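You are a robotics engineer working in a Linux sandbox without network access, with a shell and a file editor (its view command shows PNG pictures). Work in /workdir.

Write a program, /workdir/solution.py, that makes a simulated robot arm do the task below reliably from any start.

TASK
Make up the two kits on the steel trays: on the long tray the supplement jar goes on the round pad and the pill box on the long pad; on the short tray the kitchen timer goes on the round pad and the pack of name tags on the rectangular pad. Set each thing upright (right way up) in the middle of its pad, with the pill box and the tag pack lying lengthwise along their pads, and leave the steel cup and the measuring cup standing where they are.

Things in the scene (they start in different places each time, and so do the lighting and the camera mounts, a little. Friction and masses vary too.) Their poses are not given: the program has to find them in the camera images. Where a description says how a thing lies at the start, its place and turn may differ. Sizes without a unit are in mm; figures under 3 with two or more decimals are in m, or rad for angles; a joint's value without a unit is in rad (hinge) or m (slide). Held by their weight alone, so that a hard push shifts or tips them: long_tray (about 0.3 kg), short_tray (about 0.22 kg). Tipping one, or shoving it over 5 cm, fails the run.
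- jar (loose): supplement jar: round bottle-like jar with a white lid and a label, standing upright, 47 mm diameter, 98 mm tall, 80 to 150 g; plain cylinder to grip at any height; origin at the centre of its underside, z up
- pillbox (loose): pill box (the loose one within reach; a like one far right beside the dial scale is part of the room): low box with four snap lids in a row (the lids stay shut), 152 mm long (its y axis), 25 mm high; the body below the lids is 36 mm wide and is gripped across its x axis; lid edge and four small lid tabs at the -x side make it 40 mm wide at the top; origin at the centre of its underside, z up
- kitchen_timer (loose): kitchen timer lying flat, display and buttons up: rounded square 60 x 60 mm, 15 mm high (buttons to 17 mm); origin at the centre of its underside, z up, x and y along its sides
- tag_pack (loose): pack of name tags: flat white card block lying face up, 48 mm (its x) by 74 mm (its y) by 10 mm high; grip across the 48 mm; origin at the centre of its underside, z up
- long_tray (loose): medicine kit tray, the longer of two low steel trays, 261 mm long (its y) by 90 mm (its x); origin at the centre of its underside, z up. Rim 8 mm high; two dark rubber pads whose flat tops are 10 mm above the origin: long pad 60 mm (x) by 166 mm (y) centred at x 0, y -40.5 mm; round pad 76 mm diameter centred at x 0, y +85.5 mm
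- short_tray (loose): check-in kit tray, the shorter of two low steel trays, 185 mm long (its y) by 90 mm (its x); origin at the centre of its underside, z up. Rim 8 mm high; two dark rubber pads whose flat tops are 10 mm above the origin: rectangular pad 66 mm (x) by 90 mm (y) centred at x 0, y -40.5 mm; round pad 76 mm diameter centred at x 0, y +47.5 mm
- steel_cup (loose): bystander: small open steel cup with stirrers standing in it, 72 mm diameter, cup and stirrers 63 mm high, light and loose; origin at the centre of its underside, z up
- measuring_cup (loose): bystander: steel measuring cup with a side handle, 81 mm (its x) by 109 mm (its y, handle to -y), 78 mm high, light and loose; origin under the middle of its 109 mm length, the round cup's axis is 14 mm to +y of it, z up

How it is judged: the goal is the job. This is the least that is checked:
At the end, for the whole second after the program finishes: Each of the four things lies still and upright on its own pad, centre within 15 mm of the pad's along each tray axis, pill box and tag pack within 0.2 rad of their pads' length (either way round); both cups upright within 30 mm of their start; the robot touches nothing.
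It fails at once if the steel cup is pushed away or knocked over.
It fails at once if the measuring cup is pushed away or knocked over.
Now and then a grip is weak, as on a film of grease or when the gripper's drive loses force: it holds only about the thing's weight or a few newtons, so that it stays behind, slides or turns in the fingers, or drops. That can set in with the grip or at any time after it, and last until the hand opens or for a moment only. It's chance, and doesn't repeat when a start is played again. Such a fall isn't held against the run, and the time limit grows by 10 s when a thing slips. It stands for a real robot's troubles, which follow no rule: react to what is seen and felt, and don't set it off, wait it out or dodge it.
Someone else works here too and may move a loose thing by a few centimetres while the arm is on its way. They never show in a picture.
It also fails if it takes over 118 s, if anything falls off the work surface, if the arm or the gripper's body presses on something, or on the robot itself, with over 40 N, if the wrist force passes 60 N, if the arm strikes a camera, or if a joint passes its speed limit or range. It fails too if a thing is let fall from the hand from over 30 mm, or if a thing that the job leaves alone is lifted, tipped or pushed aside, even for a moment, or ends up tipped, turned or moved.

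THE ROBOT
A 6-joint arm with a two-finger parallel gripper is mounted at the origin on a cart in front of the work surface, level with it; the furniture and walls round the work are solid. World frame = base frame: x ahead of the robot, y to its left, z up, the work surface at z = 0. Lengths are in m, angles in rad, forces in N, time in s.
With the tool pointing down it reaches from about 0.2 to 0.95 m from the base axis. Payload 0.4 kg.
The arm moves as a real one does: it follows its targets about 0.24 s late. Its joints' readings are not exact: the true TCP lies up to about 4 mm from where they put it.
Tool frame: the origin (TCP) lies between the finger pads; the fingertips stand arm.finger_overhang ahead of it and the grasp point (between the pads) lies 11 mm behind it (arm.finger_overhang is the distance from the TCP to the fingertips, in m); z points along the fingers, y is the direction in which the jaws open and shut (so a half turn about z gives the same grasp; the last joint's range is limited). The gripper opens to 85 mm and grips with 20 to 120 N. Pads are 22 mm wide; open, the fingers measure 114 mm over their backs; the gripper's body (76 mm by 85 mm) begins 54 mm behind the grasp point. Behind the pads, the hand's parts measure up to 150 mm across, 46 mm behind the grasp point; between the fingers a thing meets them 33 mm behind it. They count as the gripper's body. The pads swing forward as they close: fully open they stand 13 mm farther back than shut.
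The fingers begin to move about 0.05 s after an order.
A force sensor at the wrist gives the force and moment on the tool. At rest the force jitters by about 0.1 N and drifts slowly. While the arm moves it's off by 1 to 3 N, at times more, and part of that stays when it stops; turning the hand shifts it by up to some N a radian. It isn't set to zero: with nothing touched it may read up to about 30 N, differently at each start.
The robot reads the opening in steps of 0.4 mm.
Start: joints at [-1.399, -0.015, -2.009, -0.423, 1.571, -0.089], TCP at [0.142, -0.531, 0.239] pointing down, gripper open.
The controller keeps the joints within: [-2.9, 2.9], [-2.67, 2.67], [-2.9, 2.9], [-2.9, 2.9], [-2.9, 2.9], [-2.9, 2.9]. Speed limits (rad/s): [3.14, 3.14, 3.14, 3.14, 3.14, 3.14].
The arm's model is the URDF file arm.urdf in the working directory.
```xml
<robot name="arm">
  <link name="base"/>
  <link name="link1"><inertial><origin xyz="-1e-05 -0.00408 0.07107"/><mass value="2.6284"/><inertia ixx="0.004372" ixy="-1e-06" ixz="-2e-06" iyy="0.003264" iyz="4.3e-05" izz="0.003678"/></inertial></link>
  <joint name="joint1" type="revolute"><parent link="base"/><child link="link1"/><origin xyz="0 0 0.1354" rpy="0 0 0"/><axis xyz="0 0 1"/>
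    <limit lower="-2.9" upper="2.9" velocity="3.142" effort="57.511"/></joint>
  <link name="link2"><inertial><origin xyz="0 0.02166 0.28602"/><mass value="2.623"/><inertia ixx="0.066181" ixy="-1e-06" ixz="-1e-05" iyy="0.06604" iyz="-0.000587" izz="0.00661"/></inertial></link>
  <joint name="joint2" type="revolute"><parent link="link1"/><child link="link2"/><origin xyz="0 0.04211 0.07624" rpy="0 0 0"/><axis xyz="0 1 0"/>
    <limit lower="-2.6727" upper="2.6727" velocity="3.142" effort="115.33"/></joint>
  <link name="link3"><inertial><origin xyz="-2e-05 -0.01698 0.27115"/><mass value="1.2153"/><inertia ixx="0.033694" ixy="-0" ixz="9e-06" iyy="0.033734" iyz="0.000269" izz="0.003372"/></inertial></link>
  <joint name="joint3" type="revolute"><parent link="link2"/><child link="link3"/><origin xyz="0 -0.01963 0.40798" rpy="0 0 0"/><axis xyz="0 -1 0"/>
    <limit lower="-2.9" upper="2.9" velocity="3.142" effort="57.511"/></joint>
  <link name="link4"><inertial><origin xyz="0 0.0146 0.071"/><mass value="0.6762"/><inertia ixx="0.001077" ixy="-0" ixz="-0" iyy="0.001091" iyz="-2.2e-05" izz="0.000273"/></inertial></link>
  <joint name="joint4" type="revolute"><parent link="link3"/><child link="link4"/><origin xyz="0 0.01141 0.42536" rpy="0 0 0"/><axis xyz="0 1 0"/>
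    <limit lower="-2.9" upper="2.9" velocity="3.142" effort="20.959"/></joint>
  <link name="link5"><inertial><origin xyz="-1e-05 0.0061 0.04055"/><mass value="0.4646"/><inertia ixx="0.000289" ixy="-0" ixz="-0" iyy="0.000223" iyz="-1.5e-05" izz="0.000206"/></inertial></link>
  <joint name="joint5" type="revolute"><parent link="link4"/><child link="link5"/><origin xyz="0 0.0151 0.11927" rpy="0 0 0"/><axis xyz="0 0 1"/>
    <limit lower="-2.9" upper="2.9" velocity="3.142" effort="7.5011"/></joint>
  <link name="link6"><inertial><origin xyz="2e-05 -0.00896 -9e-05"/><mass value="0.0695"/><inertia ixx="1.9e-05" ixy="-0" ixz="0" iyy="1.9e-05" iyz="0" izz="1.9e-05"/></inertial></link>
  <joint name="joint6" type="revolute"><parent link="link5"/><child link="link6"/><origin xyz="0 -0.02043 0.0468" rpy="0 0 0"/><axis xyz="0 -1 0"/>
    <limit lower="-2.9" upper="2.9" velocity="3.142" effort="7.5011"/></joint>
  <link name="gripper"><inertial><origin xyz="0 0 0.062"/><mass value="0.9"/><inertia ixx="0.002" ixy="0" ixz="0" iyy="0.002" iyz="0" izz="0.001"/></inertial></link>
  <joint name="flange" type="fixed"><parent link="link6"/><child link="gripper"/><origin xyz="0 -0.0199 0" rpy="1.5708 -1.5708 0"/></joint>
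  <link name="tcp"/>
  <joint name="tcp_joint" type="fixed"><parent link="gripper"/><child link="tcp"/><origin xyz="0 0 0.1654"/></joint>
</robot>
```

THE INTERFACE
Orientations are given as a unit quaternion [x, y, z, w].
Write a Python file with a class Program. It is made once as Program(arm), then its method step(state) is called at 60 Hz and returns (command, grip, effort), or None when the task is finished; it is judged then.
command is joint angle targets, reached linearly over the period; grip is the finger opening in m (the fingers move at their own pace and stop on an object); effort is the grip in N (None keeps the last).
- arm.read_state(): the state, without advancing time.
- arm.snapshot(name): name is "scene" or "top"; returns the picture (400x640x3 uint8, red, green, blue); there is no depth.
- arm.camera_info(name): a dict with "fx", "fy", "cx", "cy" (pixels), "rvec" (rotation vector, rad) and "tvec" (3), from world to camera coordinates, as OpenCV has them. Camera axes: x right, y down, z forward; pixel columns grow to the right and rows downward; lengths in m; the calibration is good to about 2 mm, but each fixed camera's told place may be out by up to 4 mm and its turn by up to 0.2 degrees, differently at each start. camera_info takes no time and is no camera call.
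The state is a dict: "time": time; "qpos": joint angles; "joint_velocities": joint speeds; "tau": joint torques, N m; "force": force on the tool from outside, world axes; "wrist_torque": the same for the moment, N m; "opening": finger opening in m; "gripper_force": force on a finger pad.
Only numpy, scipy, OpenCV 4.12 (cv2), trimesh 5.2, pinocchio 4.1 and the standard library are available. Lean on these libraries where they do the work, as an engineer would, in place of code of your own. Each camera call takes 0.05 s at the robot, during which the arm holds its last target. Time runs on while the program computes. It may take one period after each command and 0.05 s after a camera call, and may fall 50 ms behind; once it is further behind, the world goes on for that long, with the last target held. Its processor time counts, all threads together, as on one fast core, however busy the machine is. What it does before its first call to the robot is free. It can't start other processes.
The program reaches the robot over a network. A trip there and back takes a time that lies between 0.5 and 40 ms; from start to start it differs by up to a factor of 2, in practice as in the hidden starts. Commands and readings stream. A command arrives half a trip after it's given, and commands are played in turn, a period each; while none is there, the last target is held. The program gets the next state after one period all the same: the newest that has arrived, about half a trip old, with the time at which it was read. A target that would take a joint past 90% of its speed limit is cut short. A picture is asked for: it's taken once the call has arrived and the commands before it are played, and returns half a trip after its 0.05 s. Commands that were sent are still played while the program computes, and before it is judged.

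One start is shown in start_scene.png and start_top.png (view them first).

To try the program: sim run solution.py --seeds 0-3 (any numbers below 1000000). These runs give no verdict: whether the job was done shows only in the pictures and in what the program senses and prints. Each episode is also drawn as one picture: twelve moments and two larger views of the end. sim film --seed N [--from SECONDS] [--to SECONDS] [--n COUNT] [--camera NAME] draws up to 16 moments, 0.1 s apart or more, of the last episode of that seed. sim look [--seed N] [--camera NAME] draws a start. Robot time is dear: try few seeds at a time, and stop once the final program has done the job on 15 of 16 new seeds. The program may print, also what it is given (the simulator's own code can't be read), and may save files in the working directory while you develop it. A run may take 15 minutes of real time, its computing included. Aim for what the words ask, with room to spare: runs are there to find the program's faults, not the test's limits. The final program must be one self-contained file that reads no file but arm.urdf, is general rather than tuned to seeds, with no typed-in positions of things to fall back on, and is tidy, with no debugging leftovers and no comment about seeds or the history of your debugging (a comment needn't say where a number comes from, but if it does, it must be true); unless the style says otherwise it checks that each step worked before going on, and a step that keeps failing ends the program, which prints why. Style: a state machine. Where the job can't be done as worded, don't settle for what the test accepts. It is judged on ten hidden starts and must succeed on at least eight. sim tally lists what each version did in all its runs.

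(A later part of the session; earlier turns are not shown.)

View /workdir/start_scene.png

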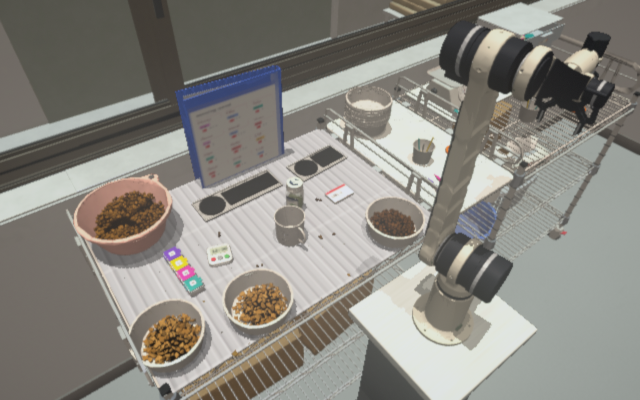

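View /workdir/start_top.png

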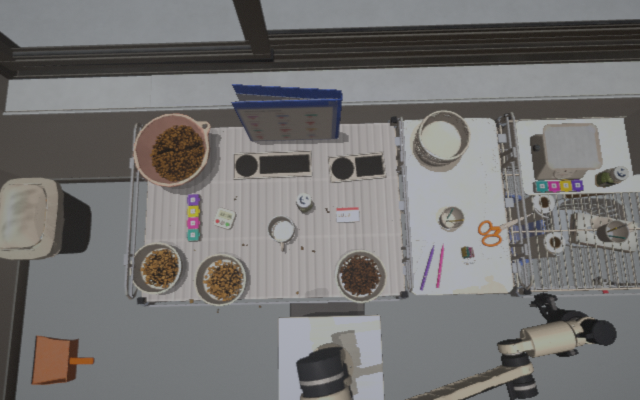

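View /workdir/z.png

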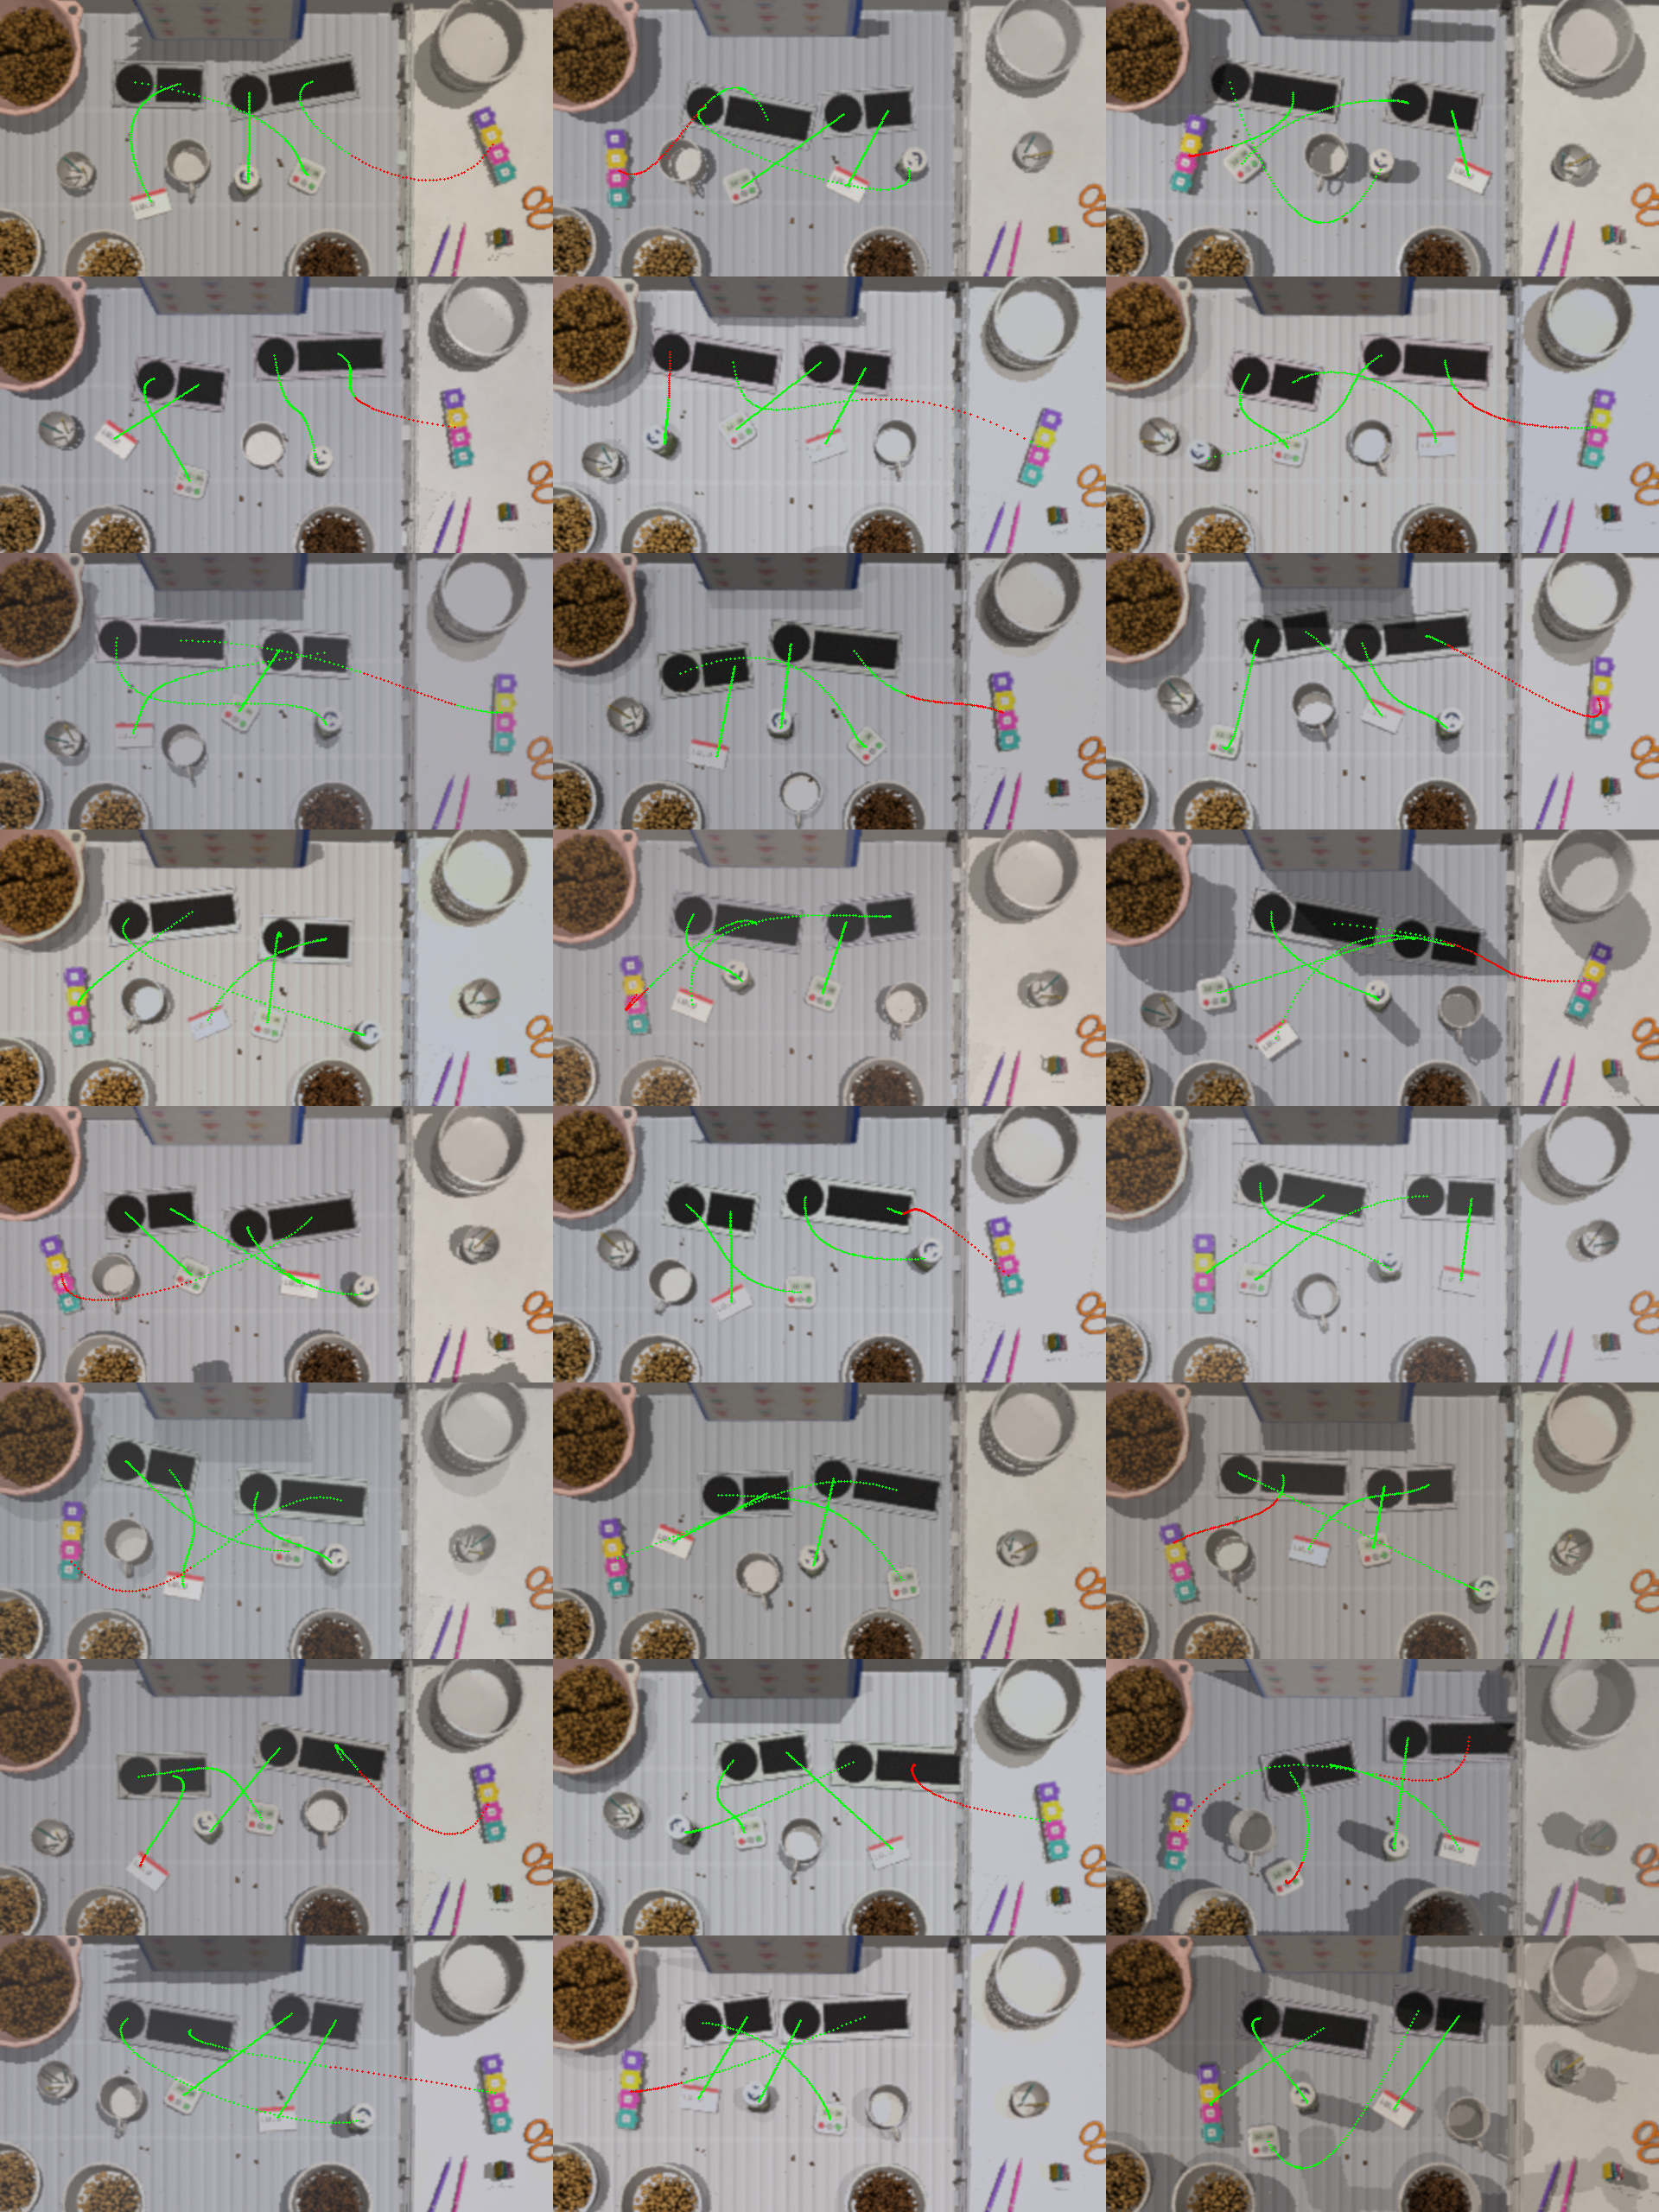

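```bash
cd /workdir; cat > t3.py <<'E'
import pickle,glob,time
from dev import *
np.set_printoptions(suppress=True,precision=3,linewidth=200)
class A:
    finger_overhang=.008
    def __init__(s,d): s.d=d
    def camera_info(s,n): return s.d[n][1]
Ps=[];pat=[]
for f in sorted(glob.glob('cap/*.pkl')):
    d=pickle.load(open(f,'rb')); P=Program(A(d)); S=P.scene; P.robot.update(d['st'])
    S.views=[View(S.cameras[n],d[n][0],P.robot.links()) for n in('top','scene')]
    P.find_everything(); Ps.append(S)
    tag=S.items[0]; out=[]
    for v in S.views:
      for pose in (np.r_[tag.xy,tag.yaw],np.r_[tag.world([.038,0]),tag.yaw+np.pi]):
        x,y=np.mgrid[-.016:.0101:.002,-.008:.0301:.002]
        b=v.sample(v.features[...,0],pose[:2]+np.stack([x,y],-1)@turn(pose[2]).T,.01).reshape(x.shape)
        out.append(min(b[:3].mean(),b[-2:].mean())-b[5:11].mean())
    print(f[4:6],np.array(out),tag.xy,tag.yaw)
    j=S.items[3]; g=np.moveaxis(np.mgrid[-.03:.03:.0002,-.03:.03:.0002],0,-1)
    for v,n in zip(S.views,('top','scene')):
        p=S._fit(j,v,np.r_[j.xy,j.yaw])[1]; px=v.camera.pixels(p[:2]+g@turn(p[2]).T,.098).reshape(g.shape).astype('f')
        pat.append(cv2.remap(d[n][0],px,None,cv2.INTER_CUBIC))
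m=np.hstack([np.mean(pat[0::2],0),np.mean(pat[1::2],0)]).astype('uint8'); m=cv2.resize(m,None,fx=2,fy=2); m[::50,::5]=0; m[::5,::50]=0
cv2.imwrite('z.png',m[...,::-1])
for c,rs,zs in (((.31,.53),(.066,.078),(.04,.07)),((.27,.325),(.066,.078),(.04,.07)),((.27,-.1),(.066,.078),(.04,.07)),((.665,.48),(.105,.125),(.095,.125)),((.68,-.37),(.066,.08),(.085,.12))):
    res=[]
    for r in np.arange(*rs,.002):
        for z in np.arange(*zs,.003):
            area=np.array(c)+[[-.015],[.0151]]
            m=np.mean([v.rim_scores(r,z,area,.002) for S in Ps[::3] for v in S.views],0); k=np.unravel_index(m.argmax(),m.shape)
            res.append((m.max(),r,z,*(area[0]+.002*np.array(k))))
    print(np.array(sorted(res)[-2:]))
E
python t3.py
```

View /workdir/z.png

```text
00 [ 0.072 -0.002  0.066 -0.003] [0.402 0.252] 0.2775027904521994
01 [ 0.071  0.     0.053 -0.011] [ 0.436 -0.03 ] -0.46355881397784504
02 [ 0.067 -0.002  0.047 -0.013] [ 0.454 -0.164] -0.4299444388468503
03 [ 0.071 -0.028  0.073 -0.083] [0.481 0.324] -0.6158440518612225
04 [ 0.018 -0.005  0.031 -0.003] [0.471 0.014] 0.3428451176704552
05 [ 0.019 -0.002  0.022 -0.008] [ 0.474 -0.099] 0.0525504374574175
06 [ 0.019 -0.001  0.035 -0.004] [0.445 0.288] 0.010622773143802888
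07 [ 0.037 -0.003  0.037 -0.004] [0.403 0.247] -0.20621043639404402
08 [ 0.023 -0.003  0.026 -0.01 ] [0.479 0.007] -0.39099852328003726
09 [ 0.024 -0.003  0.037 -0.003] [0.425 0.141] 0.3935092698427365
10 [ 0.067 -0.003  0.063 -0.006] [0.456 0.275] -0.38287418248590743
11 [ 0.073  0.004  0.101 -0.007] [0.39  0.216] 0.622532733048704
12 [ 0.073 -0.006  0.059 -0.005] [ 0.452 -0.04 ] -0.14905949955800013
13 [ 0.037  0.002  0.06  -0.008] [0.414 0.199] 0.4860403943388878
14 [ 0.018 -0.003  0.02  -0.01 ] [ 0.458 -0.148] -0.1912367635725336
15 [ 0.067 -0.004  0.076 -0.004] [0.399 0.19 ] -0.1705378439156089
16 [0.073 0.002 0.057 0.032] [0.488 0.313] -0.3960224259693197
17 [ 0.049 -0.001  0.05  -0.008] [0.473 0.152] -0.2545813094719094
18 [ 0.056 -0.007  0.091 -0.01 ] [0.38  0.258] -0.645978444093215
19 [ 0.026 -0.     0.037 -0.002] [ 0.423 -0.108] 0.3434162608510767
20 [ 0.076 -0.004  0.05  -0.008] [ 0.427 -0.144] -0.2685006938510597
21 [ 0.038 -0.011  0.028  0.059] [0.442 0.003] 0.04848290506326691
22 [ 0.025 -0.003  0.038 -0.004] [0.479 0.264] -0.13463966638209657
23 [ 0.074 -0.02   0.056 -0.004] [ 0.459 -0.017] -0.5673603871776223
[[0.723 0.074 0.052 0.313 0.531]
 [0.726 0.074 0.055 0.311 0.531]]
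[[0.772 0.074 0.052 0.271 0.332]
 [0.786 0.074 0.055 0.271 0.332]]
[[ 0.823  0.074  0.055  0.271 -0.099]
 [ 0.828  0.072  0.055  0.271 -0.099]]
[[0.718 0.111 0.104 0.674 0.481]
 [0.723 0.111 0.101 0.676 0.483]]
[[ 0.63   0.076  0.115  0.693 -0.369]
 [ 0.636  0.076  0.118  0.691 -0.367]]
```

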